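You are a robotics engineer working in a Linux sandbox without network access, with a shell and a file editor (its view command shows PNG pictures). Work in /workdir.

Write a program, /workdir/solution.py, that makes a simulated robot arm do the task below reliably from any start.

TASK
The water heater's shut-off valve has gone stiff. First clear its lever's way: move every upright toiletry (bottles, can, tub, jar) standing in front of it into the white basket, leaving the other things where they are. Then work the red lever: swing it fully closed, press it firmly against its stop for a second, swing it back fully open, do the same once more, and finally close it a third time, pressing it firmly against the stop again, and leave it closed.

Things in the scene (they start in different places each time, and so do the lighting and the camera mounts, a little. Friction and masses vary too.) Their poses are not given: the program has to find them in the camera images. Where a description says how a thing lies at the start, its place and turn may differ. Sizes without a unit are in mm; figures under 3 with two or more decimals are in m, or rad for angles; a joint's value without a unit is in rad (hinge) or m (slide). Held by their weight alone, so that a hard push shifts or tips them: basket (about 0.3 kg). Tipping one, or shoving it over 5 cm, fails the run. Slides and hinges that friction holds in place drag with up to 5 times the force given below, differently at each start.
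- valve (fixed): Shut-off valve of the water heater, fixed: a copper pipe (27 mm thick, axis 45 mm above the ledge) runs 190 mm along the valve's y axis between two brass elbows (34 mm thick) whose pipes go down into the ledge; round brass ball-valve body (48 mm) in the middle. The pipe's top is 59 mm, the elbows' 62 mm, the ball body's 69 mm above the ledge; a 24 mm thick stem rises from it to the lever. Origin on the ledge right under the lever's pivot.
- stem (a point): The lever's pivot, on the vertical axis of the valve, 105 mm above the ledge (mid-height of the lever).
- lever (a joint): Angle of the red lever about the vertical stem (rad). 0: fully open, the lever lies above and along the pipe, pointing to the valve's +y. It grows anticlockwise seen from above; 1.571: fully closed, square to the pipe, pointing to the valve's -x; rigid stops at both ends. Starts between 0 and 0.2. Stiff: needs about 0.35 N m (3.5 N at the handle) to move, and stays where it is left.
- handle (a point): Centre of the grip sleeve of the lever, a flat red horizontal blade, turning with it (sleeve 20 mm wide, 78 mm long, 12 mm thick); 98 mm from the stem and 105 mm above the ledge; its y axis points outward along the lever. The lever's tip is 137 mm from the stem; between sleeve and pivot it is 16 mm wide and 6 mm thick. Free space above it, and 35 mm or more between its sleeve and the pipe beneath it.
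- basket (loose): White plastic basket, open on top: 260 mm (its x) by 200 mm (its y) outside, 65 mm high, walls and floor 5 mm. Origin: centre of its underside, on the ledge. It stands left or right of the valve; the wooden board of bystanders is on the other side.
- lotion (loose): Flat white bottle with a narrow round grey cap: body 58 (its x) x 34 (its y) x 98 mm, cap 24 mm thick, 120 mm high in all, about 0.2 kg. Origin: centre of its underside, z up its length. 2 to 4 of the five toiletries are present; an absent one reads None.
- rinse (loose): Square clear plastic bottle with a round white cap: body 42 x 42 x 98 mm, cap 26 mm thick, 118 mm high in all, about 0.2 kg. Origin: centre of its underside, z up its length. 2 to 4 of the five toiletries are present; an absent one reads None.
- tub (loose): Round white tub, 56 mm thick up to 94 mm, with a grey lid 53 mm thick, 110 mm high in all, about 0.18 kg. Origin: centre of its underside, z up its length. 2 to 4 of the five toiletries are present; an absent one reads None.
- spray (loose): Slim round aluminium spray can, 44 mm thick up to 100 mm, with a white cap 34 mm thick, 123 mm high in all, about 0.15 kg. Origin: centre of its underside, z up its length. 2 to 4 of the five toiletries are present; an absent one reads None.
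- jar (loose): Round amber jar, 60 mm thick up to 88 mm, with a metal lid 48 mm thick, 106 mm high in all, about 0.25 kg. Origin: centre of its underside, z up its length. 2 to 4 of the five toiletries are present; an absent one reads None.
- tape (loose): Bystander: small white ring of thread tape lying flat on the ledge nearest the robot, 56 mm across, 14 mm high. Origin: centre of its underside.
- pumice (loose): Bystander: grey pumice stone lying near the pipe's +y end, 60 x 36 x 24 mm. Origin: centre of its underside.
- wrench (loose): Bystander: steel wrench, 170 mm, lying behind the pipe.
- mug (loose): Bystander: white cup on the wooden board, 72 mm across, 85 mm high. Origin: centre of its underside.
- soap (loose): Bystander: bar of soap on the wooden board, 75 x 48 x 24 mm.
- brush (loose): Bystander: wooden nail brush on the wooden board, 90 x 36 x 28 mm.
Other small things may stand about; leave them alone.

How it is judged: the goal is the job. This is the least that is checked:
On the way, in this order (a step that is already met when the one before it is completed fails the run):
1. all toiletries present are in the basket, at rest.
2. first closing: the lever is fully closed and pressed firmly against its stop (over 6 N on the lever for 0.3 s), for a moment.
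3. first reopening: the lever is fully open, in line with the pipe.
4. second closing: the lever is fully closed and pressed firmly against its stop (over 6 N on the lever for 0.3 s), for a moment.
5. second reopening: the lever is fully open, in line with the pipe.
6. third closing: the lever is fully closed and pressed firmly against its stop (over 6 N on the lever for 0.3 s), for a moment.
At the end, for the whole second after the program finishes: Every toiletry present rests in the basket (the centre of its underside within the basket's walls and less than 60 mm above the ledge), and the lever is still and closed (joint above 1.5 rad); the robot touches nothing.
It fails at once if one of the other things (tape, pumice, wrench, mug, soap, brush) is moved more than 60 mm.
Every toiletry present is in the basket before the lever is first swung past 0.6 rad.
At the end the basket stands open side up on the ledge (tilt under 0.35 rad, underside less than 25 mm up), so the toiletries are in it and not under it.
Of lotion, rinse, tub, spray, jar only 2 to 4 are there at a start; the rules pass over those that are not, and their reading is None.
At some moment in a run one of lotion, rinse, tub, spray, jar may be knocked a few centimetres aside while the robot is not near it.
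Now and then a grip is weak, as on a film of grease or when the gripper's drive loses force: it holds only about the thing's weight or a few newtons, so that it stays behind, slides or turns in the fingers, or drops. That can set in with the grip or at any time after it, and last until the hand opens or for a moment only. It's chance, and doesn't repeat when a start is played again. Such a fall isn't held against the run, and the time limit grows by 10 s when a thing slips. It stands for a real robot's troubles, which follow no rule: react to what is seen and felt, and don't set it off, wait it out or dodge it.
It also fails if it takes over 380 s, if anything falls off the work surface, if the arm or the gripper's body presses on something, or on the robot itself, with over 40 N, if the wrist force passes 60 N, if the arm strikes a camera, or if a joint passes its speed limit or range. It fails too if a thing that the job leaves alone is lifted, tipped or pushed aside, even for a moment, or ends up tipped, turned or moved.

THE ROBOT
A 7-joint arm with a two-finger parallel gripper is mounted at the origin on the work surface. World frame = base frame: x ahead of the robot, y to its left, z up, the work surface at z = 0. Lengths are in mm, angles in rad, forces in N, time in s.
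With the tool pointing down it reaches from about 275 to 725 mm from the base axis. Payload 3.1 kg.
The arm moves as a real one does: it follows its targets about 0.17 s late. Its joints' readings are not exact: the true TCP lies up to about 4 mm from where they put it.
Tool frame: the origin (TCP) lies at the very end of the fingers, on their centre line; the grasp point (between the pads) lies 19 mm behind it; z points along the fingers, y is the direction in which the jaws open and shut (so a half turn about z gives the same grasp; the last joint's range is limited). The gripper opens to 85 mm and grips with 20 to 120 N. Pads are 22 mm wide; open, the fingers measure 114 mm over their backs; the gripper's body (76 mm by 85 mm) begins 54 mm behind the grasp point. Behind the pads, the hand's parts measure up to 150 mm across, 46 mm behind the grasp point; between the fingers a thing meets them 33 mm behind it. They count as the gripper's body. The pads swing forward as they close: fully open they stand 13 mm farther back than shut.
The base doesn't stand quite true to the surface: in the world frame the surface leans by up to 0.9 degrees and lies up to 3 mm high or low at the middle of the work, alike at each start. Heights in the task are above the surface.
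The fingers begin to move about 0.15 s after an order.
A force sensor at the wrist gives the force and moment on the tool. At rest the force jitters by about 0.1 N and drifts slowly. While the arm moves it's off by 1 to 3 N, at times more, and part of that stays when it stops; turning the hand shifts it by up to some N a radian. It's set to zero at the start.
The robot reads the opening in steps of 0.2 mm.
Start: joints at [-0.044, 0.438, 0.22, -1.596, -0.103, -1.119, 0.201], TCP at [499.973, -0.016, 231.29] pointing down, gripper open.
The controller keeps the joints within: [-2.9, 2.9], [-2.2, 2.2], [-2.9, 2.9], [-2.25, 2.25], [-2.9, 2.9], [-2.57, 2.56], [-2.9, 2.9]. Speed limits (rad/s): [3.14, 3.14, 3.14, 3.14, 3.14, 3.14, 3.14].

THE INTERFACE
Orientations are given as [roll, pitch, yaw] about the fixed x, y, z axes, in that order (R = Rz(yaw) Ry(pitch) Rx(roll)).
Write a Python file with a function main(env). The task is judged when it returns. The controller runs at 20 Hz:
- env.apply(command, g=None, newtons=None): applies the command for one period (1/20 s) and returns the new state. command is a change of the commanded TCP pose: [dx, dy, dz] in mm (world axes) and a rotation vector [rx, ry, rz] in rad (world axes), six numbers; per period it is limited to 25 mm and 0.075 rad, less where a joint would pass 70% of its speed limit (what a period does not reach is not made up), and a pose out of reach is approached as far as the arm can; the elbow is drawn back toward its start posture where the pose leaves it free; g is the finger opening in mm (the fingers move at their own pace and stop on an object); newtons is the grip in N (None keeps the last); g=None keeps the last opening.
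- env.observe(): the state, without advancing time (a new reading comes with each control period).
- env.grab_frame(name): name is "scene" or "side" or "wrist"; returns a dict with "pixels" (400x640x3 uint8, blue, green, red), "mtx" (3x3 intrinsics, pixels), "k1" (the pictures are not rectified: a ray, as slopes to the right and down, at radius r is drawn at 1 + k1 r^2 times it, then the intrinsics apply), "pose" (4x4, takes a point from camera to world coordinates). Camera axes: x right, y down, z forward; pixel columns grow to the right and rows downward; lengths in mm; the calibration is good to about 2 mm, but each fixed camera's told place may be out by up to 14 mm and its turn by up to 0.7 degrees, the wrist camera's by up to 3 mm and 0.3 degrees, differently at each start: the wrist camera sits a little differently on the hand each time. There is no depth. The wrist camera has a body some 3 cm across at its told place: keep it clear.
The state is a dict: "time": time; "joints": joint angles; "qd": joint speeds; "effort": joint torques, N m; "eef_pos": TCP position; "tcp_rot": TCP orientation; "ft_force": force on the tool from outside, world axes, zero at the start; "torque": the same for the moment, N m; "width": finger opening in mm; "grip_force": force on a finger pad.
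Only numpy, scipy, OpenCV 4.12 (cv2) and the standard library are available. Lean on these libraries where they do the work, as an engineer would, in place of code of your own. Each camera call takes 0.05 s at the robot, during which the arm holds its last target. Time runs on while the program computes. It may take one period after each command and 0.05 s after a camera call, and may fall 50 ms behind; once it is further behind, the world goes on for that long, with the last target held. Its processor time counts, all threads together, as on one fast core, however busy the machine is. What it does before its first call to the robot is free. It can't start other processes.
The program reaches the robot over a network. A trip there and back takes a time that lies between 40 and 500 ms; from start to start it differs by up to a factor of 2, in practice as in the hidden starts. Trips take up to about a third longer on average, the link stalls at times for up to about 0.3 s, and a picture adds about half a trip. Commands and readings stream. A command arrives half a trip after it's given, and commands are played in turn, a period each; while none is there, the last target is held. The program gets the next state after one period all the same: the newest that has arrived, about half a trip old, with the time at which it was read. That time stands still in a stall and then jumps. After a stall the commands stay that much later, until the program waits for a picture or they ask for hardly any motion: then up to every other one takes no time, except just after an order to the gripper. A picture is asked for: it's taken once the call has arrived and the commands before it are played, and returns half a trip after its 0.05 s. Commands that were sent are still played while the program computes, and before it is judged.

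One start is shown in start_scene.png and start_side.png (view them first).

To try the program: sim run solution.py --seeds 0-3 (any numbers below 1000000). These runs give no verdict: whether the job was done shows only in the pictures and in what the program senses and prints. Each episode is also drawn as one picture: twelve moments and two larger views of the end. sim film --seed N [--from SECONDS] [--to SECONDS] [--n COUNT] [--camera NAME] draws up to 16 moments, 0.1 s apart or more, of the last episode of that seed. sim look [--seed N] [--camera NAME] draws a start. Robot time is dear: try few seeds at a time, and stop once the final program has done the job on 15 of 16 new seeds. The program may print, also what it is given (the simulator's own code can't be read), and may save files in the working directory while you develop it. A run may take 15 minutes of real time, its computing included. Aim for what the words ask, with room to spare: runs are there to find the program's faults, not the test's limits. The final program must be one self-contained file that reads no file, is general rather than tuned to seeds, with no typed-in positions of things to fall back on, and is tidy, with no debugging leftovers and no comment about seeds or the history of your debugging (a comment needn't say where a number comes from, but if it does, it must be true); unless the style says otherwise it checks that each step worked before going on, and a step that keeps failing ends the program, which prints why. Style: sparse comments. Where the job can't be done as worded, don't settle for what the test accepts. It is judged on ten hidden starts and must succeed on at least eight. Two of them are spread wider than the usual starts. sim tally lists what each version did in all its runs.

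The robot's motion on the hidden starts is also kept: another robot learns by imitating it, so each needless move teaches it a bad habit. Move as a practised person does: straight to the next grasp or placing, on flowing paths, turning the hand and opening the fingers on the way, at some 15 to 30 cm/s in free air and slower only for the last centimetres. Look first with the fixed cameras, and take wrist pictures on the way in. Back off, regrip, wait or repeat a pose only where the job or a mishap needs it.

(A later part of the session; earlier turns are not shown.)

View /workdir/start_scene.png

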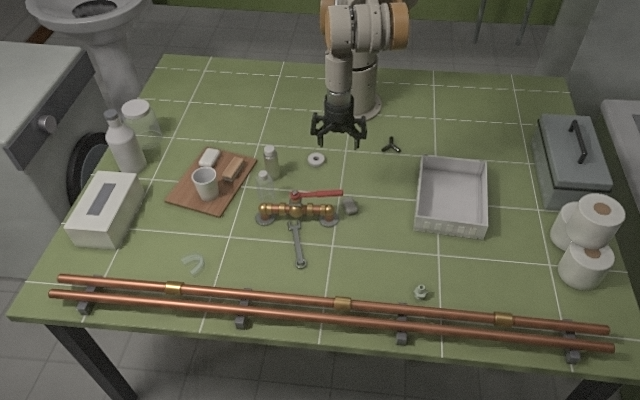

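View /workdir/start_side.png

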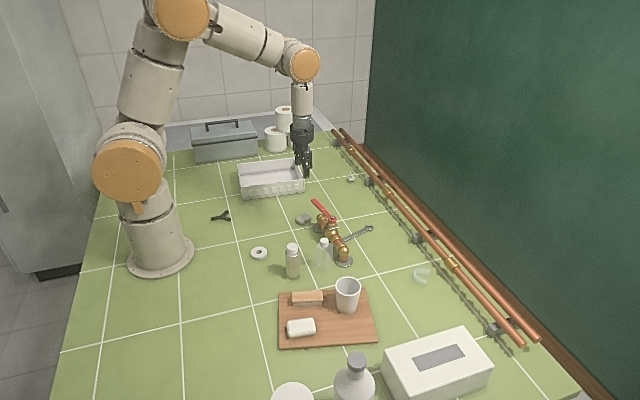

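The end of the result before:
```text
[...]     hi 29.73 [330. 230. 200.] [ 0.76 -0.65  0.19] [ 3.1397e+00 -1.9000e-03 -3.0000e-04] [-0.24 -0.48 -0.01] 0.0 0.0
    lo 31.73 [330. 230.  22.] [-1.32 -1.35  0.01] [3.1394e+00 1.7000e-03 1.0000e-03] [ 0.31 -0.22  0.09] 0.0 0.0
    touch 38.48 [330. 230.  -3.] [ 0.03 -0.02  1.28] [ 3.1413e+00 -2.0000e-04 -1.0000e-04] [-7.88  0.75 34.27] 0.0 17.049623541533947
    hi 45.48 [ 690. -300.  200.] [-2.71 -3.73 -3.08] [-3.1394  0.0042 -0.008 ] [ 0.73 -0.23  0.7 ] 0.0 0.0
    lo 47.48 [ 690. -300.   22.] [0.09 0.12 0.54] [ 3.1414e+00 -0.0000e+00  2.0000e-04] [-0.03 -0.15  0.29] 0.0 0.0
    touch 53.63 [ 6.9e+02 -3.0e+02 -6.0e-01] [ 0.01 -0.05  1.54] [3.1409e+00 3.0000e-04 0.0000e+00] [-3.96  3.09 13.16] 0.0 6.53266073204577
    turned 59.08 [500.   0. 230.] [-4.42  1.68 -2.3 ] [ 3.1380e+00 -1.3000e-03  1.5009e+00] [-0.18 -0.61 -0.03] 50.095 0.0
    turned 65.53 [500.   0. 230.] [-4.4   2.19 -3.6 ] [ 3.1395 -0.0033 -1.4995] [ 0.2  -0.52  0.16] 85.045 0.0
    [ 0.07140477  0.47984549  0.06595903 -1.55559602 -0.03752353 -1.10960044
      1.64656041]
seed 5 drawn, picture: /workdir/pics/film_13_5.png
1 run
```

```bash
cd /workdir; python3 -c "import matplotlib; print(matplotlib.__version__)"; python3 - <<'E'
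import pickle,numpy as np
np.set_printoptions(suppress=True,linewidth=200,precision=2)
L=pickle.load(open('d/exp1.pkl','rb'))
for i,(c,s) in enumerate(L):
    t=s['time']
    if 0.6<t<2.0 and i%2==0 or 2.2<t<6.7 and i%3==0 or 12.3<t<14.2 or 52.3<t<54.0 or 57.5<t<59.2 and i%2==0: print(i,round(t,3),c,s['eef_pos']-c,s['ft_force'],round(s['width'],1))
E
```

```text
14 0.683 [499.97  -0.02 231.29] [-3.92  0.54 -5.52] [ 0.11 -0.22 -0.03] 85.5
16 0.783 [499.97  -0.02 231.29] [-3.91  0.55 -5.5 ] [ 0.08 -0.16  0.  ] 85.5
18 0.883 [499.97  -0.02 231.29] [-3.96  0.53 -5.53] [ 0.08 -0.2  -0.05] 85.5
20 0.983 [499.97  -0.02 231.29] [-3.94  0.55 -5.5 ] [-0.06 -0.24  0.04] 84.8
22 1.083 [499.97  -0.02 231.29] [-3.93  0.57 -5.52] [ 0.   -0.2   0.05] 72.0
24 1.183 [499.97  -0.02 231.29] [-3.93  0.55 -5.51] [ 0.02 -0.2   0.01] 57.8
26 1.283 [499.97  -0.02 231.29] [-3.94  0.55 -5.51] [ 0.04 -0.28  0.01] 42.6
28 1.383 [499.97  -0.02 231.29] [-3.93  0.53 -5.5 ] [-0.02 -0.27  0.02] 26.8
30 1.483 [499.97  -0.02 231.29] [-3.94  0.53 -5.52] [ 0.02 -0.33 -0.03] 11.0
32 1.583 [499.97  -0.02 231.29] [-3.93  0.55 -5.51] [-0.03 -0.21  0.04] 0.0
34 1.683 [499.97  -0.02 231.29] [-3.93  0.55 -5.51] [-0.02 -0.28  0.01] 0.0
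36 1.775 [499.97  -0.02 231.29] [-3.93  0.55 -5.52] [ 0.03 -0.32  0.02] 0.0
38 1.883 [499.97  -0.02 231.29] [-3.92  0.55 -5.51] [-0.03 -0.28 -0.  ] 0.0
40 1.983 [499.97  -0.02 231.29] [-3.93  0.55 -5.51] [-0.   -0.33  0.01] 0.0
45 2.233 [499.97  -0.02 228.97] [-3.93  0.56 -3.19] [ 0.03 -0.34 -0.01] 0.0
48 2.383 [499.97  -0.02 208.11] [-3.92  0.56 17.67] [-0.03 -0.29 -0.04] 0.0
51 2.525 [499.51  -0.34 200.  ] [-0.43  1.43 25.19] [ 0.45 -0.61  1.14] 0.0
54 2.683 [493.09  -4.88 200.  ] [5.84 4.36 8.5 ] [ 0.47 -0.27  0.36] 0.0
57 2.833 [480.27 -13.92 200.  ] [17.28 13.07  0.06] [ 0.39 -0.04  0.05] 0.0
60 2.975 [462.61 -26.39 200.  ] [29.28 21.3  -3.01] [ 1.   -0.84 -0.51] 0.0
63 3.133 [441.62 -41.21 200.  ] [37.84 28.94 -1.06] [ 0.37 -0.89  0.51] 0.0
66 3.275 [418.85 -57.28 200.  ] [44.56 32.23 -0.06] [-0.47  0.34  1.53] 0.0
69 3.433 [395.82 -73.54 200.  ] [45.99 32.95  0.19] [-0.89 -0.54  0.23] 0.0
72 3.583 [374.07 -88.89 200.  ] [45.32 32.26  0.43] [ 0.12 -0.43 -0.48] 0.0
75 3.683 [ 355.12 -102.26  200.  ] [49.06 34.74  0.59] [ 0.63  0.75 -0.4 ] 0.0
78 3.883 [ 340.52 -112.57  200.  ] [34.91 24.7   0.84] [-0.27 -1.18 -0.92] 0.0
81 4.033 [ 331.8  -118.73  200.  ] [32.46 22.66  0.59] [ 1.73 -0.45  0.61] 0.0
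84 4.183 [ 330. -120.  200.] [17.77 12.49  0.14] [ 0.17 -0.57  0.1 ] 0.0
87 4.333 [ 330. -120.  200.] [6.35 4.21 0.26] [ 0.25 -0.28  0.73] 0.0
90 4.483 [ 330. -120.  200.] [1.3  0.69 0.16] [-0.18 -0.06 -0.05] 0.0
93 4.633 [ 330. -120.  200.] [0.57 0.29 0.02] [ 0.38 -0.15 -0.07] 0.0
96 4.783 [ 330.   -120.    194.31] [0.25 0.2  5.64] [ 0.06 -0.29  0.07] 0.0
99 4.933 [ 330.   -120.    178.98] [ 0.32  0.09 20.88] [-0.03 -0.05 -0.02] 0.0
102 5.083 [ 330.   -120.    156.65] [ 1.88 -0.41 40.53] [0.21 0.85 1.  ] 0.0
105 5.233 [ 330.   -120.    129.94] [ 1.22 -0.4  52.48] [ 0.24 -0.13  0.44] 0.0
108 5.383 [ 330.   -120.    101.48] [ 1.22 -0.56 59.85] [ 0.14  0.35 -0.58] 0.0
111 5.525 [ 330.  -120.    73.9] [ 1.16 -1.08 63.21] [ 0.77 -0.13 -0.11] 0.0
114 5.683 [ 330.   -120.     49.81] [ 0.92 -2.38 57.8 ] [-0.03 -0.98 -0.22] 0.0
117 5.833 [ 330.   -120.     31.86] [ 0.95 -2.4  48.  ] [-0.   -0.67  1.25] 0.0
120 5.983 [ 330.   -120.     22.66] [ 0.85 -2.23 32.4 ] [-0.17 -0.83  0.71] 0.0
123 6.133 [ 330. -120.   22.] [ 0.59 -2.09 13.85] [ 0.31 -0.11 -0.65] 0.0
126 6.275 [ 330. -120.   22.] [-0.02 -1.56  3.4 ] [-0.37  0.36 -0.72] 0.0
129 6.433 [ 330. -120.   22.] [ 0.24 -0.69  0.83] [ 0.18 -0.18 -0.09] 0.0
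132 6.583 [ 330. -120.   22.] [-0.09 -0.13  0.5 ] [ 0.2  -0.21  0.04] 0.0
247 12.333 [ 330.  -120.    -0.8] [0.   0.01 1.31] [-0.1  -0.16  0.31] 0.0
248 12.383 [ 330. -120.   -1.] [0.   0.   1.29] [ 0.17 -0.37  0.3 ] 0.0
249 12.433 [ 330.  -120.    -1.2] [-0.    0.01  1.29] [ 0.04 -0.28  0.09] 0.0
250 12.483 [ 330.  -120.    -1.4] [0.01 0.01 1.31] [ 0.17 -0.2   0.04] 0.0
251 12.533 [ 330.  -120.    -1.6] [-0.02 -0.    1.29] [ 0.14 -0.4   0.02] 0.0
252 12.583 [ 330.  -120.    -1.8] [0.02 0.   1.31] [ 0.06 -0.29  0.06] 0.0
253 12.633 [ 330. -120.   -2.] [0.  0.  1.3] [ 0.13 -0.4   0.15] 0.0
254 12.683 [ 330.  -120.    -2.2] [0.04 0.   1.31] [-0.03 -0.46  0.07] 0.0
255 12.733 [ 330.  -120.    -2.4] [0.   0.01 1.3 ] [ 0.04 -0.2   0.1 ] 0.0
256 12.783 [ 330.  -120.    -2.6] [0.02 0.01 1.3 ] [ 0.11 -0.42  0.26] 0.0
257 12.833 [ 330.  -120.    -2.8] [-0.   0.   1.3] [ 0.15 -0.26  0.16] 0.0
258 12.883 [ 330. -120.   -3.] [-0.01  0.    1.3 ] [-0.05 -0.31  0.12] 0.0
259 12.933 [ 330.  -120.    -3.2] [0.02 0.01 1.3 ] [ 0.11 -0.42  0.04] 0.0
260 12.983 [ 330.  -120.    -3.4] [ 0.01 -0.    1.31] [-0.14 -0.24  0.14] 0.0
261 13.033 [ 330.  -120.    -3.6] [-0.    0.01  1.3 ] [-0.07 -0.33  0.12] 0.0
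262 13.083 [ 330.  -120.    -3.8] [ 0.02 -0.02  1.33] [0.02 0.52 5.56] 0.0
263 13.133 [ 330.  -120.    -3.8] [ 0.02 -0.03  1.3 ] [-0.46  1.51  9.81] 0.0
264 13.183 [ 330.  -120.    -3.8] [-0.01 -0.04  1.26] [-0.8   2.73 16.  ] 0.0
265 13.233 [ 330.  -120.    -3.8] [-0.02 -0.05  1.23] [-1.39  3.76 22.17] 0.0
266 13.283 [ 330.  -120.    -3.8] [-0.01 -0.06  1.21] [-1.57  4.86 27.86] 0.0
267 13.325 [ 330.  -120.    -3.8] [-0.01 -0.06  1.19] [-1.77  5.62 32.1 ] 0.0
268 13.383 [ 330.  -120.    -3.8] [-0.01 -0.08  1.17] [-2.08  6.36 36.21] 0.0
269 13.433 [ 330.  -120.    -3.8] [ 0.   -0.08  1.18] [-2.23  6.64 37.75] 0.0
270 13.483 [ 330.  -120.    -3.8] [ 0.01 -0.07  1.17] [-2.27  6.82 38.33] 0.0
271 13.533 [ 330.  -120.    -3.8] [-0.01 -0.07  1.17] [-2.32  6.76 38.68] 0.0
272 13.583 [ 330.  -120.    -3.8] [ 0.01 -0.07  1.17] [-2.44  6.88 38.9 ] 0.0
273 13.633 [ 330.   -120.     -3.22] [ 0.   -0.09  0.58] [-2.55  6.86 39.1 ] 0.0
274 13.683 [ 330.   -120.     -1.51] [-0.01 -0.06 -1.12] [-2.51  6.9  39.32] 0.0
275 13.733 [ 330.   -120.      1.24] [-0.   -0.08 -3.87] [-2.65  6.95 39.53] 0.0
276 13.783 [ 330.   -120.      4.96] [-0.02 -0.09 -7.59] [-2.67  7.07 39.64] 0.0
277 13.833 [ 330.   -120.      9.57] [ -0.03  -0.09 -12.21] [-2.72  7.03 39.03] 0.0
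278 13.883 [ 330.   -120.     15.01] [  0.    -0.1  -17.63] [-2.71  7.21 38.07] 0.0
279 13.933 [ 330.   -120.     21.19] [ -0.01  -0.09 -23.81] [-2.33  7.52 35.91] 0.0
280 13.983 [ 330.   -120.     28.04] [ -0.01  -0.05 -30.58] [-0.81  4.45 17.61] 0.0
281 14.033 [ 330.   -120.     35.49] [ -0.52   0.08 -37.3 ] [ 0.36 -0.02 -1.43] 0.0
282 14.083 [ 330.   -120.     43.47] [ -1.42   0.16 -42.52] [-0.76 -0.39 -1.03] 0.0
283 14.125 [ 330.   -120.     51.89] [ -1.73   0.39 -47.59] [-0.72  0.48 -0.28] 0.0
284 14.183 [ 330.   -120.     60.68] [ -1.88   0.45 -50.09] [-0.69  0.94  0.19] 0.0
1047 52.325 [ 690.  -300.     2.6] [-0.03 -0.02  1.32] [-0.06 -0.32 -0.12] 0.0
1048 52.383 [ 690.  -300.     2.4] [-0.04 -0.02  1.3 ] [-0.1  -0.23  0.21] 0.0
1049 52.433 [ 690.  -300.     2.2] [-0.    0.    1.33] [-0.08 -0.16  0.23] 0.0
1050 52.483 [ 690. -300.    2.] [-0.01 -0.02  1.32] [-0.08 -0.37  0.17] 0.0
1051 52.533 [ 690.  -300.     1.8] [-0.02  0.01  1.3 ] [-0.17 -0.58  0.04] 0.0
1052 52.583 [ 690.  -300.     1.6] [-0.02 -0.01  1.3 ] [-0.43 -0.3  -0.1 ] 0.0
1053 52.633 [ 690.  -300.     1.4] [-0.03 -0.01  1.29] [-0.36 -0.43 -0.01] 0.0
1054 52.683 [ 690.  -300.     1.2] [-0.    0.01  1.29] [-0.17 -0.23  0.03] 0.0
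1055 52.733 [ 690. -300.    1.] [-0.03  0.    1.28] [-0.2  -0.4   0.07] 0.0
1056 52.783 [ 690.  -300.     0.8] [-0.02 -0.    1.3 ] [-0.28 -0.32  0.14] 0.0
1057 52.833 [ 690.  -300.     0.6] [-0.04 -0.    1.29] [-0.22 -0.27  0.08] 0.0
1058 52.875 [ 690.  -300.     0.4] [-0.01 -0.    1.34] [ 0.   -0.24  0.15] 0.0
1059 52.933 [ 690.  -300.     0.2] [-0.03 -0.    1.31] [-0.28 -0.39  0.03] 0.0
1060 52.983 [ 690. -300.    0.] [-0.02  0.02  1.3 ] [-0.26 -0.32 -0.13] 0.0
1061 53.033 [ 690.  -300.    -0.2] [-0.01  0.02  1.3 ] [-0.15 -0.39  0.01] 0.0
1062 53.083 [ 690.  -300.    -0.4] [-0.01 -0.01  1.45] [-0.72  0.09  1.73] 0.0
1063 53.133 [ 690.  -300.    -0.6] [ 0.   -0.03  1.61] [-1.12  0.64  4.98] 0.0
1064 53.183 [ 690.  -300.    -0.6] [-0.01  0.02  1.59] [-1.68  0.94  5.77] -0.0
1065 53.233 [ 690.  -300.    -0.6] [-0.02 -0.02  1.56] [-2.24  1.42  7.04] -0.0
1066 53.283 [ 690.  -300.    -0.6] [ 0.01 -0.03  1.56] [-2.6   1.78  8.59] -0.0
1067 53.333 [ 690.  -300.    -0.6] [ 0.   -0.06  1.56] [-2.93  2.1  10.26] 0.0
1068 53.383 [ 690.  -300.    -0.6] [-0.01 -0.06  1.54] [-3.38  2.48 11.73] 0.0
1069 53.433 [ 690.  -300.    -0.6] [ 0.   -0.06  1.54] [-3.66  2.73 12.52] 0.0
1070 53.483 [ 690.  -300.    -0.6] [-0.01 -0.04  1.53] [-3.9   2.85 12.82] 0.0
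1071 53.533 [ 690.  -300.    -0.6] [-0.01 -0.04  1.52] [-3.88  2.94 13.08] 0.0
1072 53.583 [ 690.  -300.    -0.6] [-0.   -0.06  1.54] [-4.01  3.07 13.17] 0.0
1073 53.633 [ 690.  -300.    -0.6] [ 0.01 -0.05  1.54] [-3.96  3.09 13.16] 0.0
1074 53.683 [ 690.   -300.     -0.08] [-0.01 -0.06  1.  ] [-4.07  3.24 13.22] 0.0
1075 53.733 [ 690.   -300.      1.46] [ 0.02 -0.03 -0.52] [-3.98  3.19 13.27] 0.0
1076 53.775 [ 690.   -300.      3.94] [-0.01 -0.07 -3.01] [-4.09  3.33 13.38] 0.0
1077 53.833 [ 690.   -300.      7.31] [ 0.01 -0.07 -6.35] [-4.16  3.39 13.28] 0.0
1078 53.883 [ 690.   -300.     11.51] [  0.01  -0.03 -10.58] [-4.19  2.72 13.19] 0.0
1079 53.933 [ 690.   -300.     16.48] [  0.01  -0.03 -15.54] [-4.12  2.74 13.18] 0.0
1080 53.983 [ 690.   -300.     22.17] [  0.01  -0.03 -21.21] [-4.03  2.24 13.14] 0.0
1152 57.583 [531.55 -49.82 230.  ] [ 34.07 -62.34  -0.85] [-0.69 -1.91 -0.69] 50.1
1154 57.683 [524.36 -38.46 230.  ] [ 31.95 -58.88  -0.8 ] [ 0.07  0.27 -0.47] 50.1
1156 57.783 [517.91 -28.28 230.  ] [ 29.41 -54.7   -0.77] [-0.78 -0.06  0.96] 50.1
1158 57.883 [512.3  -19.43 230.  ] [ 26.45 -49.9   -0.73] [ 0.49 -0.75 -0.78] 50.1
1160 57.983 [507.63 -12.05 230.  ] [ 23.08 -44.44  -0.7 ] [ 0.49 -1.67  0.56] 50.1
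1162 58.083 [503.99  -6.3  230.  ] [ 19.28 -38.36  -0.67] [-0.36 -1.03  0.28] 50.1
1164 58.183 [501.47  -2.32 230.  ] [ 15.09 -31.59  -0.63] [-1.08 -0.25 -0.33] 50.1
1166 58.283 [500.17  -0.26 230.  ] [ 10.46 -24.18  -0.6 ] [-1.22 -0.1  -0.37] 50.1
1168 58.383 [500.   0. 230.] [  5.57 -16.34  -0.56] [-0.56 -0.3  -1.14] 50.1
1170 58.483 [500.   0. 230.] [ 1.51 -9.8  -0.53] [ 0.04 -0.   -0.5 ] 50.1
1172 58.583 [500.   0. 230.] [-1.25 -4.55 -0.82] [-0.43 -0.61 -0.1 ] 50.1
1174 58.683 [500.   0. 230.] [-4.27 -1.24 -2.54] [0.24 0.24 0.19] 50.1
1176 58.783 [500.   0. 230.] [-6.83 -0.05 -3.86] [-1.13 -0.84 -0.14] 50.1
1178 58.883 [500.   0. 230.] [-5.25  0.91 -2.51] [-0.17 -0.47  0.37] 50.1
1180 58.983 [500.   0. 230.] [-4.27  1.42 -1.55] [-0.21 -0.7   0.54] 50.1
1182 59.083 [500.   0. 230.] [-4.42  1.68 -2.3 ] [-0.18 -0.61 -0.03] 50.1
1184 59.183 [500.   0. 230.] [-4.52  1.88 -3.05] [-0.33 -0.62 -0.03] 50.1
Traceback (most recent call last):
  File "<string>", line 1, in <module>
    import matplotlib; print(matplotlib.__version__)
    ^^^^^^^^^^^^^^^^^
ModuleNotFoundError: No module named 'matplotlib'
```

```bash
cd /workdir; python3 - <<'E'
import pickle,numpy as np
np.set_printoptions(suppress=True,linewidth=220,precision=3)
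L=pickle.load(open('d/exp1.pkl','rb'))
for i,(c,s) in enumerate(L):
    t=s['time']
    if 2.2<t<2.9 or 44.3<t<46.2 and i%2==0 or 58.2<t<59.6 or 59.6<t<66 and i%5==0: print(round(t,2),c.round(1),(s['eef_pos']-c).round(1),s['joints'],s['effort'].round(1))
E
```

View /workdir/pics/film_13_5.png

```text
2.23 [500.  -0. 229.] [-3.9  0.6 -3.2] [-0.044  0.445  0.221 -1.602 -0.102 -1.119  0.201] [ -0.2 -63.2  -3.6  20.7  -1.8  -0.2   0. ]
2.28 [500.   -0.  223.2] [-3.9  0.5  2.6] [-0.044  0.445  0.221 -1.602 -0.102 -1.119  0.201] [ -0.3 -63.2  -3.6  20.6  -1.8  -0.2  -0. ]
2.33 [500.   -0.  215.6] [-3.9  0.6 10.1] [-0.044  0.445  0.221 -1.602 -0.102 -1.119  0.201] [ -0.3 -63.1  -3.6  20.6  -1.7  -0.2  -0.1]
2.38 [500.   -0.  208.1] [-3.9  0.6 17.7] [-0.044  0.445  0.221 -1.602 -0.102 -1.119  0.201] [  0.2 -60.5  -3.8  19.6  -1.9   0.3  -0. ]
2.43 [500.   -0.  202.3] [-3.9  0.6 23.5] [-0.044  0.445  0.221 -1.602 -0.102 -1.119  0.201] [  2.8 -55.5  -6.5  16.2  -2.4   3.2   0. ]
2.48 [500.  -0. 200.] [-3.2  0.7 25.7] [-0.044  0.445  0.221 -1.602 -0.102 -1.117  0.201] [  8.6 -30.4 -11.8   6.3  -3.5   5.6   0.2]
2.52 [499.5  -0.3 200. ] [-0.4  1.4 25.2] [-0.044  0.445  0.22  -1.603 -0.102 -1.108  0.201] [ 15.6 -16.3 -14.4   2.4  -4.9   4.5   0.5]
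2.58 [498.2  -1.3 200. ] [ 2.7  2.3 21.3] [-0.043  0.449  0.218 -1.611 -0.102 -1.091  0.202] [ 17.5 -12.3 -13.2   3.4  -6.    3.5   0.6]
2.63 [496.   -2.8 200. ] [ 4.2  2.8 15. ] [-0.042  0.457  0.215 -1.62  -0.104 -1.075  0.203] [ 18.  -28.  -11.    9.8  -5.3   3.1   0.6]
2.68 [493.1  -4.9 200. ] [5.8 4.4 8.5] [-0.041  0.465  0.212 -1.63  -0.106 -1.061  0.204] [ 17.3 -46.6 -10.1  15.9  -5.3   2.6   0.6]
2.73 [489.4  -7.4 200. ] [8.4 6.9 3.5] [-0.039  0.471  0.211 -1.637 -0.107 -1.051  0.205] [ 15.8 -57.6 -11.2  16.7  -5.4   2.6   0.5]
2.77 [485.2 -10.5 200. ] [12.4  9.9  1.1] [-0.038  0.474  0.21  -1.641 -0.108 -1.045  0.205] [ 15.  -59.6 -12.7  13.9  -5.4   2.9   0.4]
2.83 [480.3 -13.9 200. ] [17.3 13.1  0.1] [-0.038  0.474  0.208 -1.644 -0.108 -1.039  0.205] [ 13.8 -68.1 -13.9   8.6  -4.7   3.   -0.2]
2.88 [474.8 -17.8 200. ] [22.1 15.9 -0.6] [-0.038  0.473  0.206 -1.648 -0.108 -1.034  0.203] [  7.6 -96.5 -13.6   4.8  -2.9   3.1  -0.7]
44.38 [ 675.1 -278.1  200. ] [-20.8  26.6  -2.2] [-0.443  0.958  0.465 -0.703 -0.378 -1.542 -0.148] [-14.9 -65.2   9.1  37.9  -7.2  -3.9  -0.6]
44.48 [ 679.5 -284.6  200. ] [-19.1  24.2  -2.1] [-0.452  0.991  0.509 -0.629 -0.422 -1.589 -0.161] [-14.8 -66.   12.5  38.7  -8.   -4.2  -0.6]
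44.58 [ 683.2 -290.   200. ] [-16.   20.   -1.9] [-0.46   1.032  0.579 -0.533 -0.494 -1.652 -0.179] [-17.8 -69.2  24.5  37.6 -10.4  -4.3  -0.6]
44.67 [ 686.1 -294.3  200. ] [-13.3  17.1  -1.8] [-0.469  1.066  0.673 -0.451 -0.589 -1.712 -0.195] [-35.6 -92.9  41.3  14.5 -12.7  -3.4  -0.5]
44.78 [ 688.2 -297.4  200. ] [-10.1  14.4  -4.1] [-0.501  1.091  0.849 -0.403 -0.749 -1.772 -0.2  ] [ -44.8 -102.6   21.5   -2.9   -8.4   -2.8    0.3]
44.88 [ 689.6 -299.3  200. ] [-8.5 10.6 -5.2] [-0.554  1.098  1.031 -0.417 -0.9   -1.809 -0.187] [-28.2 -79.3  12.2  -7.1  -7.6  -3.4   0.7]
44.98 [ 690. -300.  200.] [-7.7  4.2 -4.7] [-0.612  1.106  1.204 -0.453 -1.042 -1.843 -0.168] [-11.3 -63.6  14.1   1.7  -7.2  -3.7   0.7]
45.08 [ 690. -300.  200.] [-5.9 -0.1 -4.6] [-0.66   1.122  1.361 -0.486 -1.173 -1.879 -0.155] [ -7.6 -68.8  11.3   3.2  -6.7  -3.6   0.6]
45.18 [ 690. -300.  200.] [-4.4 -2.8 -4.8] [-0.694  1.144  1.493 -0.506 -1.285 -1.912 -0.148] [ -6.3 -87.3  -2.9  -2.5  -2.8  -2.8   0.6]
45.28 [ 690. -300.  200.] [-3.5 -3.7 -5.2] [-0.714  1.158  1.571 -0.521 -1.35  -1.932 -0.142] [ -6.3 -95.8  -4.   -2.   -2.7  -2.8   0.6]
45.38 [ 690. -300.  200.] [-3.6 -4.6 -4.8] [-0.722  1.163  1.597 -0.529 -1.373 -1.939 -0.139] [ -9.1 -89.5  10.7  -5.   -4.5  -3.    0.5]
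45.48 [ 690. -300.  200.] [-2.7 -3.7 -3.1] [-0.724  1.163  1.608 -0.536 -1.383 -1.942 -0.137] [-12.6 -93.9  16.3  -5.2  -5.   -3.3   0.6]
45.58 [ 690.  -300.   197.4] [-1.5 -1.4 -0.3] [-0.723  1.163  1.613 -0.54  -1.385 -1.943 -0.136] [ -10.5 -101.8   16.2   -3.4   -5.7   -3.3    0.6]
45.68 [ 690.  -300.   190.1] [-1.4 -1.5  7.4] [-0.724  1.163  1.615 -0.541 -1.387 -1.943 -0.135] [  -9.2 -111.4   17.4   -5.7   -5.3   -3.3    0.6]
45.78 [ 690. -300.  179.] [-1.3 -0.7 18.3] [-0.723  1.163  1.613 -0.544 -1.385 -1.943 -0.132] [ -13.1 -145.7  -19.   -11.7    7.5    2.8    0.7]
45.88 [ 690.  -300.   164.7] [-1.1  2.  29.3] [-0.723  1.157  1.576 -0.561 -1.342 -1.928 -0.12 ] [ -21.5 -145.2  -16.4  -12.1    4.8    4.4    0.6]
45.98 [ 690.  -300.   148.1] [-0.4  2.  40.5] [-0.725  1.146  1.508 -0.592 -1.273 -1.892 -0.101] [ -21.2 -131.    -3.6   -9.2    3.     4.2    0.7]
46.08 [ 690.  -300.   129.9] [-0.4  1.2 49.5] [-0.73   1.136  1.436 -0.632 -1.203 -1.847 -0.08 ] [ -17.  -125.1    0.4   -4.5    2.1    3.9    0.7]
46.18 [ 690. -300.  111.] [-0.5  0.9 55.5] [-0.734  1.132  1.369 -0.675 -1.143 -1.797 -0.06 ] [ -15.  -124.3    0.7   -0.6    1.7    3.7    0.7]
58.23 [500.7  -1.  230. ] [ 12.8 -27.9  -0.6] [-0.776  0.346  1.143 -1.882 -0.354 -1.134 -0.86 ] [ 18.7 -72.1  -4.9  12.1   1.9   3.2  -0.7]
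58.28 [500.2  -0.3 230. ] [ 10.5 -24.2  -0.6] [-0.762  0.337  1.131 -1.889 -0.344 -1.127 -0.882] [ 18.5 -71.1  -5.2  12.2   1.8   3.2  -0.7]
58.33 [500.   0. 230.] [  8.  -20.2  -0.6] [-0.748  0.33   1.119 -1.894 -0.336 -1.12  -0.902] [ 18.2 -70.4  -5.5  12.3   1.8   3.1  -0.6]
58.38 [500.   0. 230.] [  5.6 -16.3  -0.6] [-0.734  0.323  1.107 -1.899 -0.328 -1.115 -0.921] [ 18.  -69.6  -5.8  12.4   1.7   3.1  -0.6]
58.43 [500.   0. 230.] [  3.4 -12.9  -0.5] [-0.721  0.317  1.094 -1.902 -0.32  -1.11  -0.939] [ 17.7 -69.   -5.9  12.5   1.7   3.1  -0.6]
58.48 [500.   0. 230.] [ 1.5 -9.8 -0.5] [-0.707  0.312  1.081 -1.904 -0.314 -1.105 -0.955] [ 17.4 -68.5  -6.1  12.6   1.7   3.1  -0.6]
58.53 [500.   0. 230.] [-0.1 -7.1 -0.5] [-0.693  0.308  1.068 -1.906 -0.308 -1.101 -0.97 ] [ 18.4 -64.5  -7.3  12.7   1.8   3.5  -0.7]
58.58 [500.   0. 230.] [-1.2 -4.6 -0.8] [-0.68   0.305  1.053 -1.906 -0.302 -1.097 -0.983] [ 17.4 -64.3  -7.1  13.2   1.7   3.1  -0.6]
58.63 [500.   0. 230.] [-2.5 -2.6 -1.5] [-0.666  0.304  1.038 -1.906 -0.297 -1.094 -0.994] [ 16.7 -66.   -6.7  18.1   1.7   3.   -0.6]
58.68 [500.   0. 230.] [-4.3 -1.2 -2.5] [-0.653  0.304  1.023 -1.906 -0.294 -1.091 -1.004] [ 16.6 -65.9  -6.4  26.9   1.7   3.   -0.6]
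58.73 [500.   0. 230.] [-6.1 -0.5 -3.6] [-0.64   0.304  1.008 -1.906 -0.29  -1.09  -1.012] [ 16.8 -57.9  -6.1  34.7   1.6   3.2  -0.7]
58.78 [500.   0. 230.] [-6.8 -0.1 -3.9] [-0.628  0.304  0.993 -1.903 -0.287 -1.089 -1.019] [ 17.2 -48.6  -5.4  35.    1.5   3.4  -0.5]
58.83 [500.   0. 230.] [-6.2  0.5 -3.3] [-0.617  0.304  0.978 -1.898 -0.285 -1.088 -1.025] [ 17.3 -37.9  -5.6  31.5   1.8   3.2  -0.6]
58.88 [500.   0. 230.] [-5.2  0.9 -2.5] [-0.605  0.304  0.963 -1.892 -0.283 -1.087 -1.03 ] [ 17.5 -25.6  -5.9  29.2   1.9   3.2  -0.6]
58.93 [500.   0. 230.] [-4.6  1.1 -1.8] [-0.594  0.304  0.949 -1.887 -0.281 -1.087 -1.036] [ 17.6 -16.2  -6.   28.8   1.8   3.2  -0.6]
58.98 [500.   0. 230.] [-4.3  1.4 -1.5] [-0.583  0.305  0.935 -1.882 -0.278 -1.086 -1.041] [ 17.1 -16.   -5.9  29.    1.9   3.2  -0.5]
59.03 [500.   0. 230.] [-4.3  1.6 -1.9] [-0.573  0.306  0.921 -1.878 -0.276 -1.086 -1.045] [ 17.  -19.4  -6.2  29.4   1.9   3.3  -0.6]
59.08 [500.   0. 230.] [-4.4  1.7 -2.3] [-0.563  0.309  0.907 -1.874 -0.274 -1.086 -1.05 ] [ 17.8 -22.8  -5.9  30.    1.8   3.3  -0.6]
59.13 [500.   0. 230.] [-4.5  1.8 -2.7] [-0.553  0.311  0.894 -1.869 -0.272 -1.086 -1.055] [ 17.9 -24.3  -5.8  30.1   1.9   3.3  -0.6]
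59.18 [500.   0. 230.] [-4.5  1.9 -3.1] [-0.543  0.313  0.881 -1.865 -0.27  -1.086 -1.059] [ 17.8 -24.9  -5.9  29.9   1.9   3.1  -0.6]
59.23 [500.   0. 230.] [-4.5  2.  -3.2] [-0.533  0.315  0.868 -1.861 -0.268 -1.085 -1.064] [ 17.8 -25.   -6.   29.9   1.8   3.1  -0.6]
59.28 [500.   0. 230.] [-4.4  2.  -3.4] [-0.524  0.316  0.856 -1.857 -0.266 -1.085 -1.068] [ 17.6 -24.8  -6.2  29.8   1.8   3.2  -0.7]
59.33 [500.   0. 230.] [-4.4  2.1 -3.4] [-0.514  0.318  0.843 -1.853 -0.264 -1.085 -1.072] [ 17.6 -24.8  -6.1  29.7   1.9   3.2  -0.6]
59.38 [500.   0. 230.] [-4.4  2.2 -3.5] [-0.506  0.319  0.833 -1.849 -0.263 -1.085 -1.076] [ 17.6 -24.8  -6.3  29.8   1.9   3.3  -0.6]
59.43 [500.   0. 230.] [-4.4  2.2 -3.5] [-0.496  0.321  0.819 -1.845 -0.26  -1.085 -1.08 ] [ 17.5 -24.9  -6.4  29.8   1.9   3.2  -0.6]
59.48 [500.   0. 230.] [-4.4  2.2 -3.5] [-0.487  0.322  0.808 -1.841 -0.258 -1.085 -1.084] [ 17.7 -25.   -6.5  29.8   1.8   3.2  -0.6]
59.53 [500.   0. 230.] [-4.4  2.2 -3.6] [-0.478  0.323  0.796 -1.837 -0.256 -1.085 -1.087] [ 17.8 -25.2  -6.7  29.9   1.8   3.2  -0.6]
59.58 [500.   0. 230.] [-4.4  2.2 -3.6] [-0.471  0.324  0.787 -1.834 -0.255 -1.085 -1.089] [ 18.  -25.3  -6.9  30.    1.8   3.2  -0.6]
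59.73 [500.   0. 230.] [-4.3  2.2 -3.6] [-0.443  0.329  0.75  -1.822 -0.248 -1.085 -1.091] [ 18.1 -25.9  -7.2  30.    1.9   3.   -0. ]
59.98 [500.   0. 230.] [-4.2  2.3 -3.6] [-0.4    0.336  0.693 -1.802 -0.238 -1.085 -1.067] [ 18.  -26.8  -7.6  30.    1.9   2.4   0.7]
60.23 [500.   0. 230.] [-4.1  2.3 -3.6] [-0.356  0.345  0.636 -1.782 -0.226 -1.085 -1.014] [ 18.  -27.8  -7.9  30.    1.9   1.6   0.7]
60.48 [500.   0. 230.] [-4.   2.4 -3.6] [-0.313  0.354  0.58  -1.762 -0.213 -1.085 -0.935] [ 17.9 -28.7  -8.4  30.1   2.    0.9   0.6]
60.73 [500.   0. 230.] [-3.9  2.5 -3.7] [-0.27   0.363  0.525 -1.742 -0.2   -1.085 -0.834] [ 17.9 -29.7  -8.8  30.2   1.9   0.4   0.7]
60.98 [500.   0. 230.] [-3.7  2.6 -3.8] [-0.229  0.373  0.471 -1.722 -0.186 -1.085 -0.712] [ 17.8 -30.5  -9.4  30.2   2.   -0.2   0.7]
61.23 [500.   0. 230.] [-3.4  2.7 -3.8] [-0.189  0.384  0.419 -1.703 -0.171 -1.085 -0.572] [ 17.7 -31.4  -9.8  30.3   1.9  -0.9   0.8]
61.48 [500.   0. 230.] [-3.1  2.9 -3.8] [-0.151  0.395  0.369 -1.684 -0.157 -1.085 -0.418] [ 17.5 -32.  -10.3  30.2   1.9  -2.    0.7]
61.73 [500.   0. 230.] [-2.6  3.  -3.9] [-0.115  0.406  0.322 -1.665 -0.141 -1.085 -0.253] [ 17.5 -33.  -10.8  30.2   2.   -3.2   0.8]
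61.98 [500.   0. 230.] [-2.6  3.1 -3.9] [-0.081  0.417  0.277 -1.648 -0.126 -1.087 -0.079] [ 17.4 -33.7 -11.2  30.3   1.9  -3.3   0.8]
62.23 [500.   0. 230.] [-2.5  3.1 -4. ] [-0.049  0.428  0.235 -1.631 -0.11  -1.088  0.1  ] [ 17.3 -34.3 -11.7  30.4   1.9  -3.2   0.8]
62.48 [500.   0. 230.] [-2.5  3.2 -4. ] [-0.021  0.438  0.196 -1.615 -0.095 -1.09   0.283] [ 17.1 -35.  -12.2  30.3   1.8  -3.2   0.8]
62.73 [500.   0. 230.] [-2.5  3.2 -4.1] [ 0.005  0.449  0.161 -1.6   -0.081 -1.092  0.464] [ 17.  -35.5 -12.6  30.3   1.9  -3.2   0.8]
62.98 [500.   0. 230.] [-2.5  3.2 -4.1] [ 0.028  0.459  0.129 -1.586 -0.067 -1.095  0.643] [ 16.8 -36.3 -12.9  30.3   1.8  -3.3   0.7]
63.23 [500.   0. 230.] [-2.5  3.3 -4.1] [ 0.048  0.467  0.102 -1.574 -0.055 -1.097  0.816] [ 16.7 -36.8 -13.1  30.3   1.9  -3.3   0.8]
63.48 [500.   0. 230.] [-2.5  3.3 -4.2] [ 0.065  0.475  0.078 -1.564 -0.044 -1.099  0.979] [ 16.6 -37.3 -13.5  30.2   1.8  -3.3   0.7]
63.73 [500.   0. 230.] [-2.5  3.3 -4.2] [ 0.078  0.482  0.059 -1.555 -0.034 -1.101  1.131] [ 16.4 -37.8 -13.7  30.2   1.8  -3.2   0.7]
63.98 [500.   0. 230.] [-2.5  3.3 -4.2] [ 0.088  0.487  0.045 -1.549 -0.027 -1.103  1.269] [ 16.3 -38.2 -13.8  30.2   1.8  -3.2   0.7]
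64.23 [500.   0. 230.] [-2.5  3.4 -4.3] [ 0.094  0.49   0.035 -1.544 -0.022 -1.104  1.389] [ 16.1 -38.5 -13.8  30.    1.7  -3.3   0.7]
64.48 [500.   0. 230.] [-2.5  3.4 -4.3] [ 0.097  0.492  0.031 -1.542 -0.02  -1.105  1.489] [ 15.9 -38.7 -13.7  30.    1.8  -3.3   0.7]
64.73 [500.   0. 230.] [-3.1  3.3 -4.2] [ 0.097  0.492  0.031 -1.542 -0.02  -1.107  1.565] [  5.5 -47.5  -7.1  28.    0.4  -3.2   0.6]
64.97 [500.   0. 230.] [-3.5  5.2 -4.6] [ 0.096  0.492  0.036 -1.542 -0.02  -1.109  1.615] [-20.1 -80.9   2.1  15.6  -6.3  -3.2   0.5]
65.23 [500.   0. 230.] [-3.9  3.1 -4.4] [ 0.084  0.487  0.049 -1.548 -0.029 -1.11   1.638] [-16.3 -91.    2.6  12.   -5.5  -3.3   0.6]
65.48 [500.   0. 230.] [-4.3  2.2 -3.6] [ 0.073  0.481  0.064 -1.555 -0.036 -1.11   1.646] [-16.4 -90.5   2.4  11.7  -5.5  -2.5   0.6]
```

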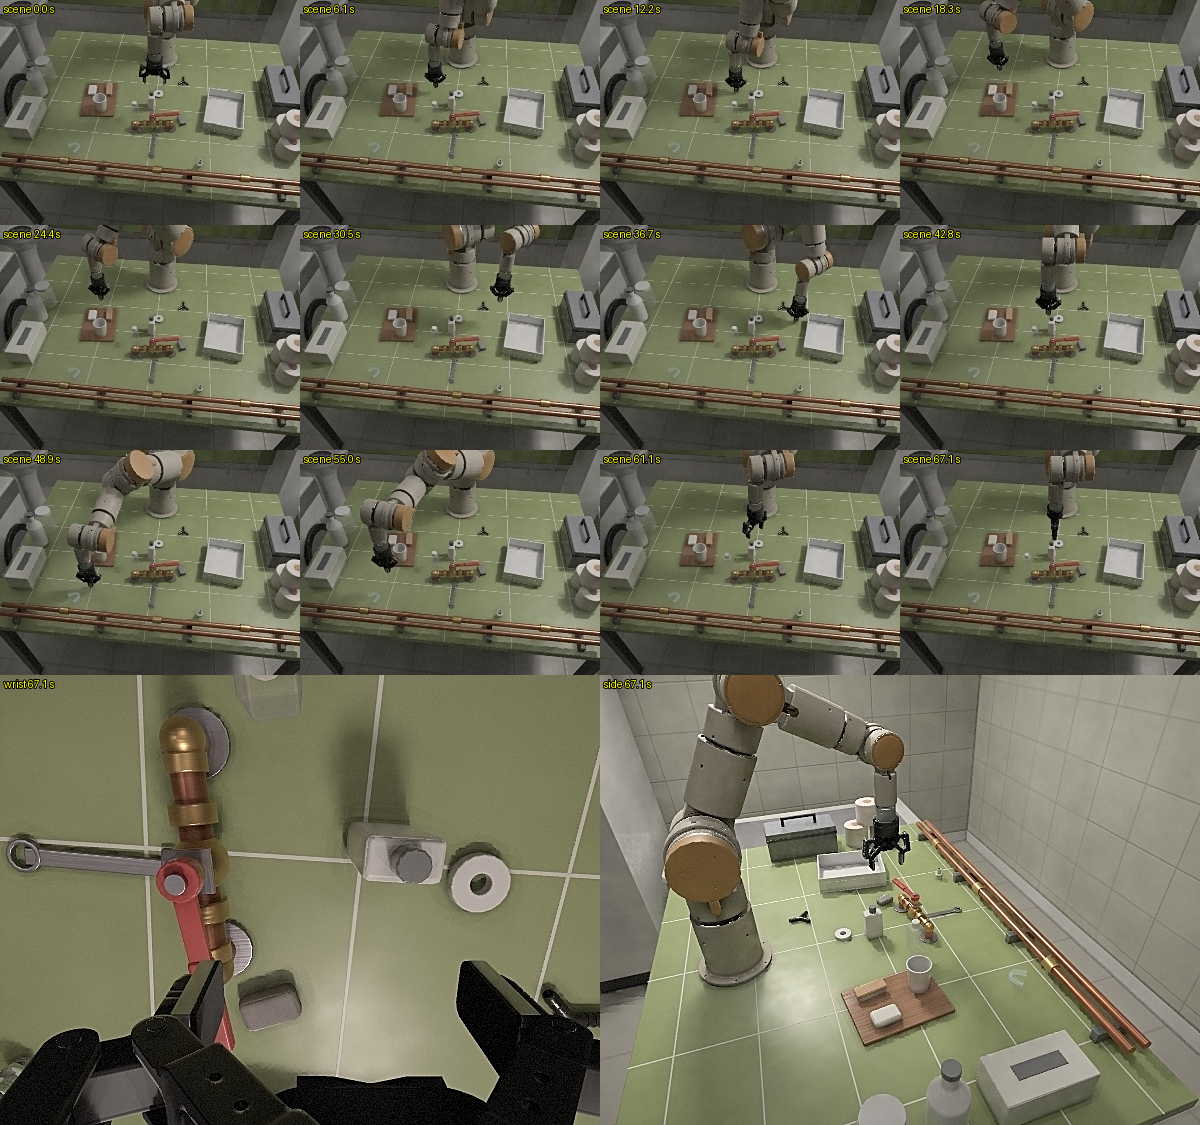

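```bash
cd /workdir; cat > exp2.py <<'E'
import numpy as np, pickle
np.set_printoptions(suppress=True,linewidth=200)
def main(env):
    log=[]; cmd=np.array([499.973,-0.016,231.29]); s=env.observe()
    def ap(d,g=None,n=None,rz=0):
        nonlocal cmd,s
        s=env.apply(list(d)+[0,0,rz],g,n); cmd=cmd+d; log.append((cmd.copy(),s))
    def mv(p,v=250,g=None,rz=0):
        p0=cmd.copy(); p=np.array(p,float); n=int(max(np.linalg.norm(p-p0)/v,abs(rz)/.9)*1.5*20)+2; last=0
        for i in range(1,n+1):
            u=i/n; u=u*u*(3-2*u); ap(p0+(p-p0)*u-cmd,g,None,rz*(u-last)); last=u
    def wait(n,d=0):
        for i in range(n): ap(np.array([0,0,d*(-1)**i]))
    def rep(t): print(t,round(s['time'],2),cmd.round(1),(s['eef_pos']-cmd).round(2),s['tcp_rot'].round(4),s['joints'].round(3))
    wait(4); rep('start'); wait(16,.01); rep('dither'); wait(20); rep('idle')
    for p,rz in [((500,0,150),0),((500,0,300),0),((450,330,160),.5),((450,-330,160),-.5),((620,60,160),-1.2),((520,0,160),1.5)]:
        mv(p,rz=rz); wait(10); rep('0.5s'); wait(20); rep('  1.5s'); wait(14,.01); rep('  dither')
    pickle.dump(log,open('/workdir/d/exp2.pkl','wb'))
E
sim run exp2.py --seeds 5
```

```text
seed 5: ran (29.7 s)
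  peaks (forces smoothed over 0.04 s; joint_speed as a share of its limit): {'wrist_N': 1.77, 'joint_speed': 0.34}
  printed:
    start 0.13 [500.   -0.  231.3] [-3.94  0.72 -5.54] [-3.1407  0.0134  0.001 ] [-0.044  0.445  0.221 -1.602 -0.102 -1.119  0.201]
    dither 0.93 [500.   -0.  231.3] [-3.92  0.56 -5.49] [-3.1408  0.0133  0.0008] [-0.044  0.445  0.221 -1.602 -0.102 -1.119  0.201]
    idle 1.93 [500.   -0.  231.3] [-3.93  0.55 -5.51] [-3.1408  0.0134  0.0008] [-0.044  0.445  0.221 -1.602 -0.102 -1.119  0.201]
    0.5s 2.98 [500.   0. 150.] [0.39 0.01 0.92] [-3.1408 -0.0008 -0.0007] [-0.023  0.546  0.19  -1.7   -0.124 -0.907  0.218]
      1.5s 3.98 [500.   0. 150.] [-0.13 -0.21 -0.05] [ 3.141   0.0003 -0.0004] [-0.02   0.547  0.187 -1.701 -0.124 -0.905  0.218]
      dither 4.68 [500.   0. 150.] [-0.31 -0.39 -0.14] [3.1404 0.0006 0.0009] [-0.02   0.548  0.186 -1.701 -0.124 -0.905  0.217]
    0.5s 6.18 [500.   0. 300.] [-0.5   0.39 -1.39] [3.1413 0.0019 0.0009] [-0.06   0.376  0.246 -1.472 -0.093 -1.307  0.193]
      1.5s 7.18 [500.   0. 300.] [0.1  0.37 0.06] [-3.1405 -0.0002  0.0002] [-0.065  0.373  0.251 -1.471 -0.093 -1.309  0.194]
      dither 7.88 [500.   0. 300.] [0.42 0.17 0.31] [-3.1411 -0.0009 -0.0003] [-0.066  0.373  0.252 -1.471 -0.094 -1.309  0.195]
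    0.5s 10.63 [450. 330. 160.] [ 1.   -0.38  0.53] [ 3.1393 -0.0017  0.5004] [ 0.492  0.606  0.372 -1.549 -0.246 -1.032  0.43 ]
      1.5s 11.63 [450. 330. 160.] [ 0.08  0.11 -0.01] [-3.1415 -0.0003  0.5   ] [ 0.516  0.614  0.336 -1.533 -0.223 -1.032  0.41 ]
      dither 12.33 [450. 330. 160.] [0.15 0.21 0.01] [-3.1413 -0.0006  0.5   ] [ 0.528  0.618  0.318 -1.525 -0.213 -1.032  0.401]
    0.5s 16.88 [ 450. -330.  160.] [ 0.64  0.21 -0.25] [-3.1415 -0.0004  0.002 ] [-0.638  0.657  0.169 -1.456 -0.119 -1.039 -0.445]
      1.5s 17.88 [ 450. -330.  160.] [-0.44  0.19 -0.03] [-3.141   0.0013 -0.0001] [-0.658  0.648  0.198 -1.47  -0.138 -1.039 -0.428]
      dither 18.58 [ 450. -330.  160.] [-0.1   0.03  0.02] [-3.1415  0.0003 -0.    ] [-0.667  0.644  0.213 -1.477 -0.148 -1.037 -0.42 ]
    0.5s 21.73 [620.  60. 160.] [0.45 2.08 0.67] [-3.1391 -0.0003 -1.1965] [ 0.087  0.796  0.195 -1.173 -0.15  -1.183  1.478]
      1.5s 22.73 [620.  60. 160.] [-0.55 -0.21 -0.04] [ 3.1399  0.0001 -1.2001] [ 0.055  0.783  0.247 -1.198 -0.187 -1.183  1.504]
      dither 23.43 [620.  60. 160.] [-0.1  -0.08  0.02] [ 3.1413  0.     -1.2001] [ 0.04   0.776  0.273 -1.211 -0.205 -1.181  1.517]
    0.5s 26.53 [520.   0. 160.] [-1.38 -2.15  1.16] [3.1395 0.0004 0.2977] [-0.173  0.518  0.398 -1.711 -0.239 -0.96   0.019]
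      1.5s 27.53 [520.   0. 160.] [ 0.23  0.1  -0.01] [ 3.1416 -0.0007  0.3   ] [-0.127  0.535  0.339 -1.682 -0.208 -0.96  -0.012]
      dither 28.23 [520.   0. 160.] [ 0.46  0.16 -0.01] [ 3.1416 -0.0013  0.3   ] [-0.106  0.542  0.31  -1.669 -0.193 -0.96  -0.027]
seed 5 drawn, picture: /workdir/pics/film_14_5.png
1 run
```

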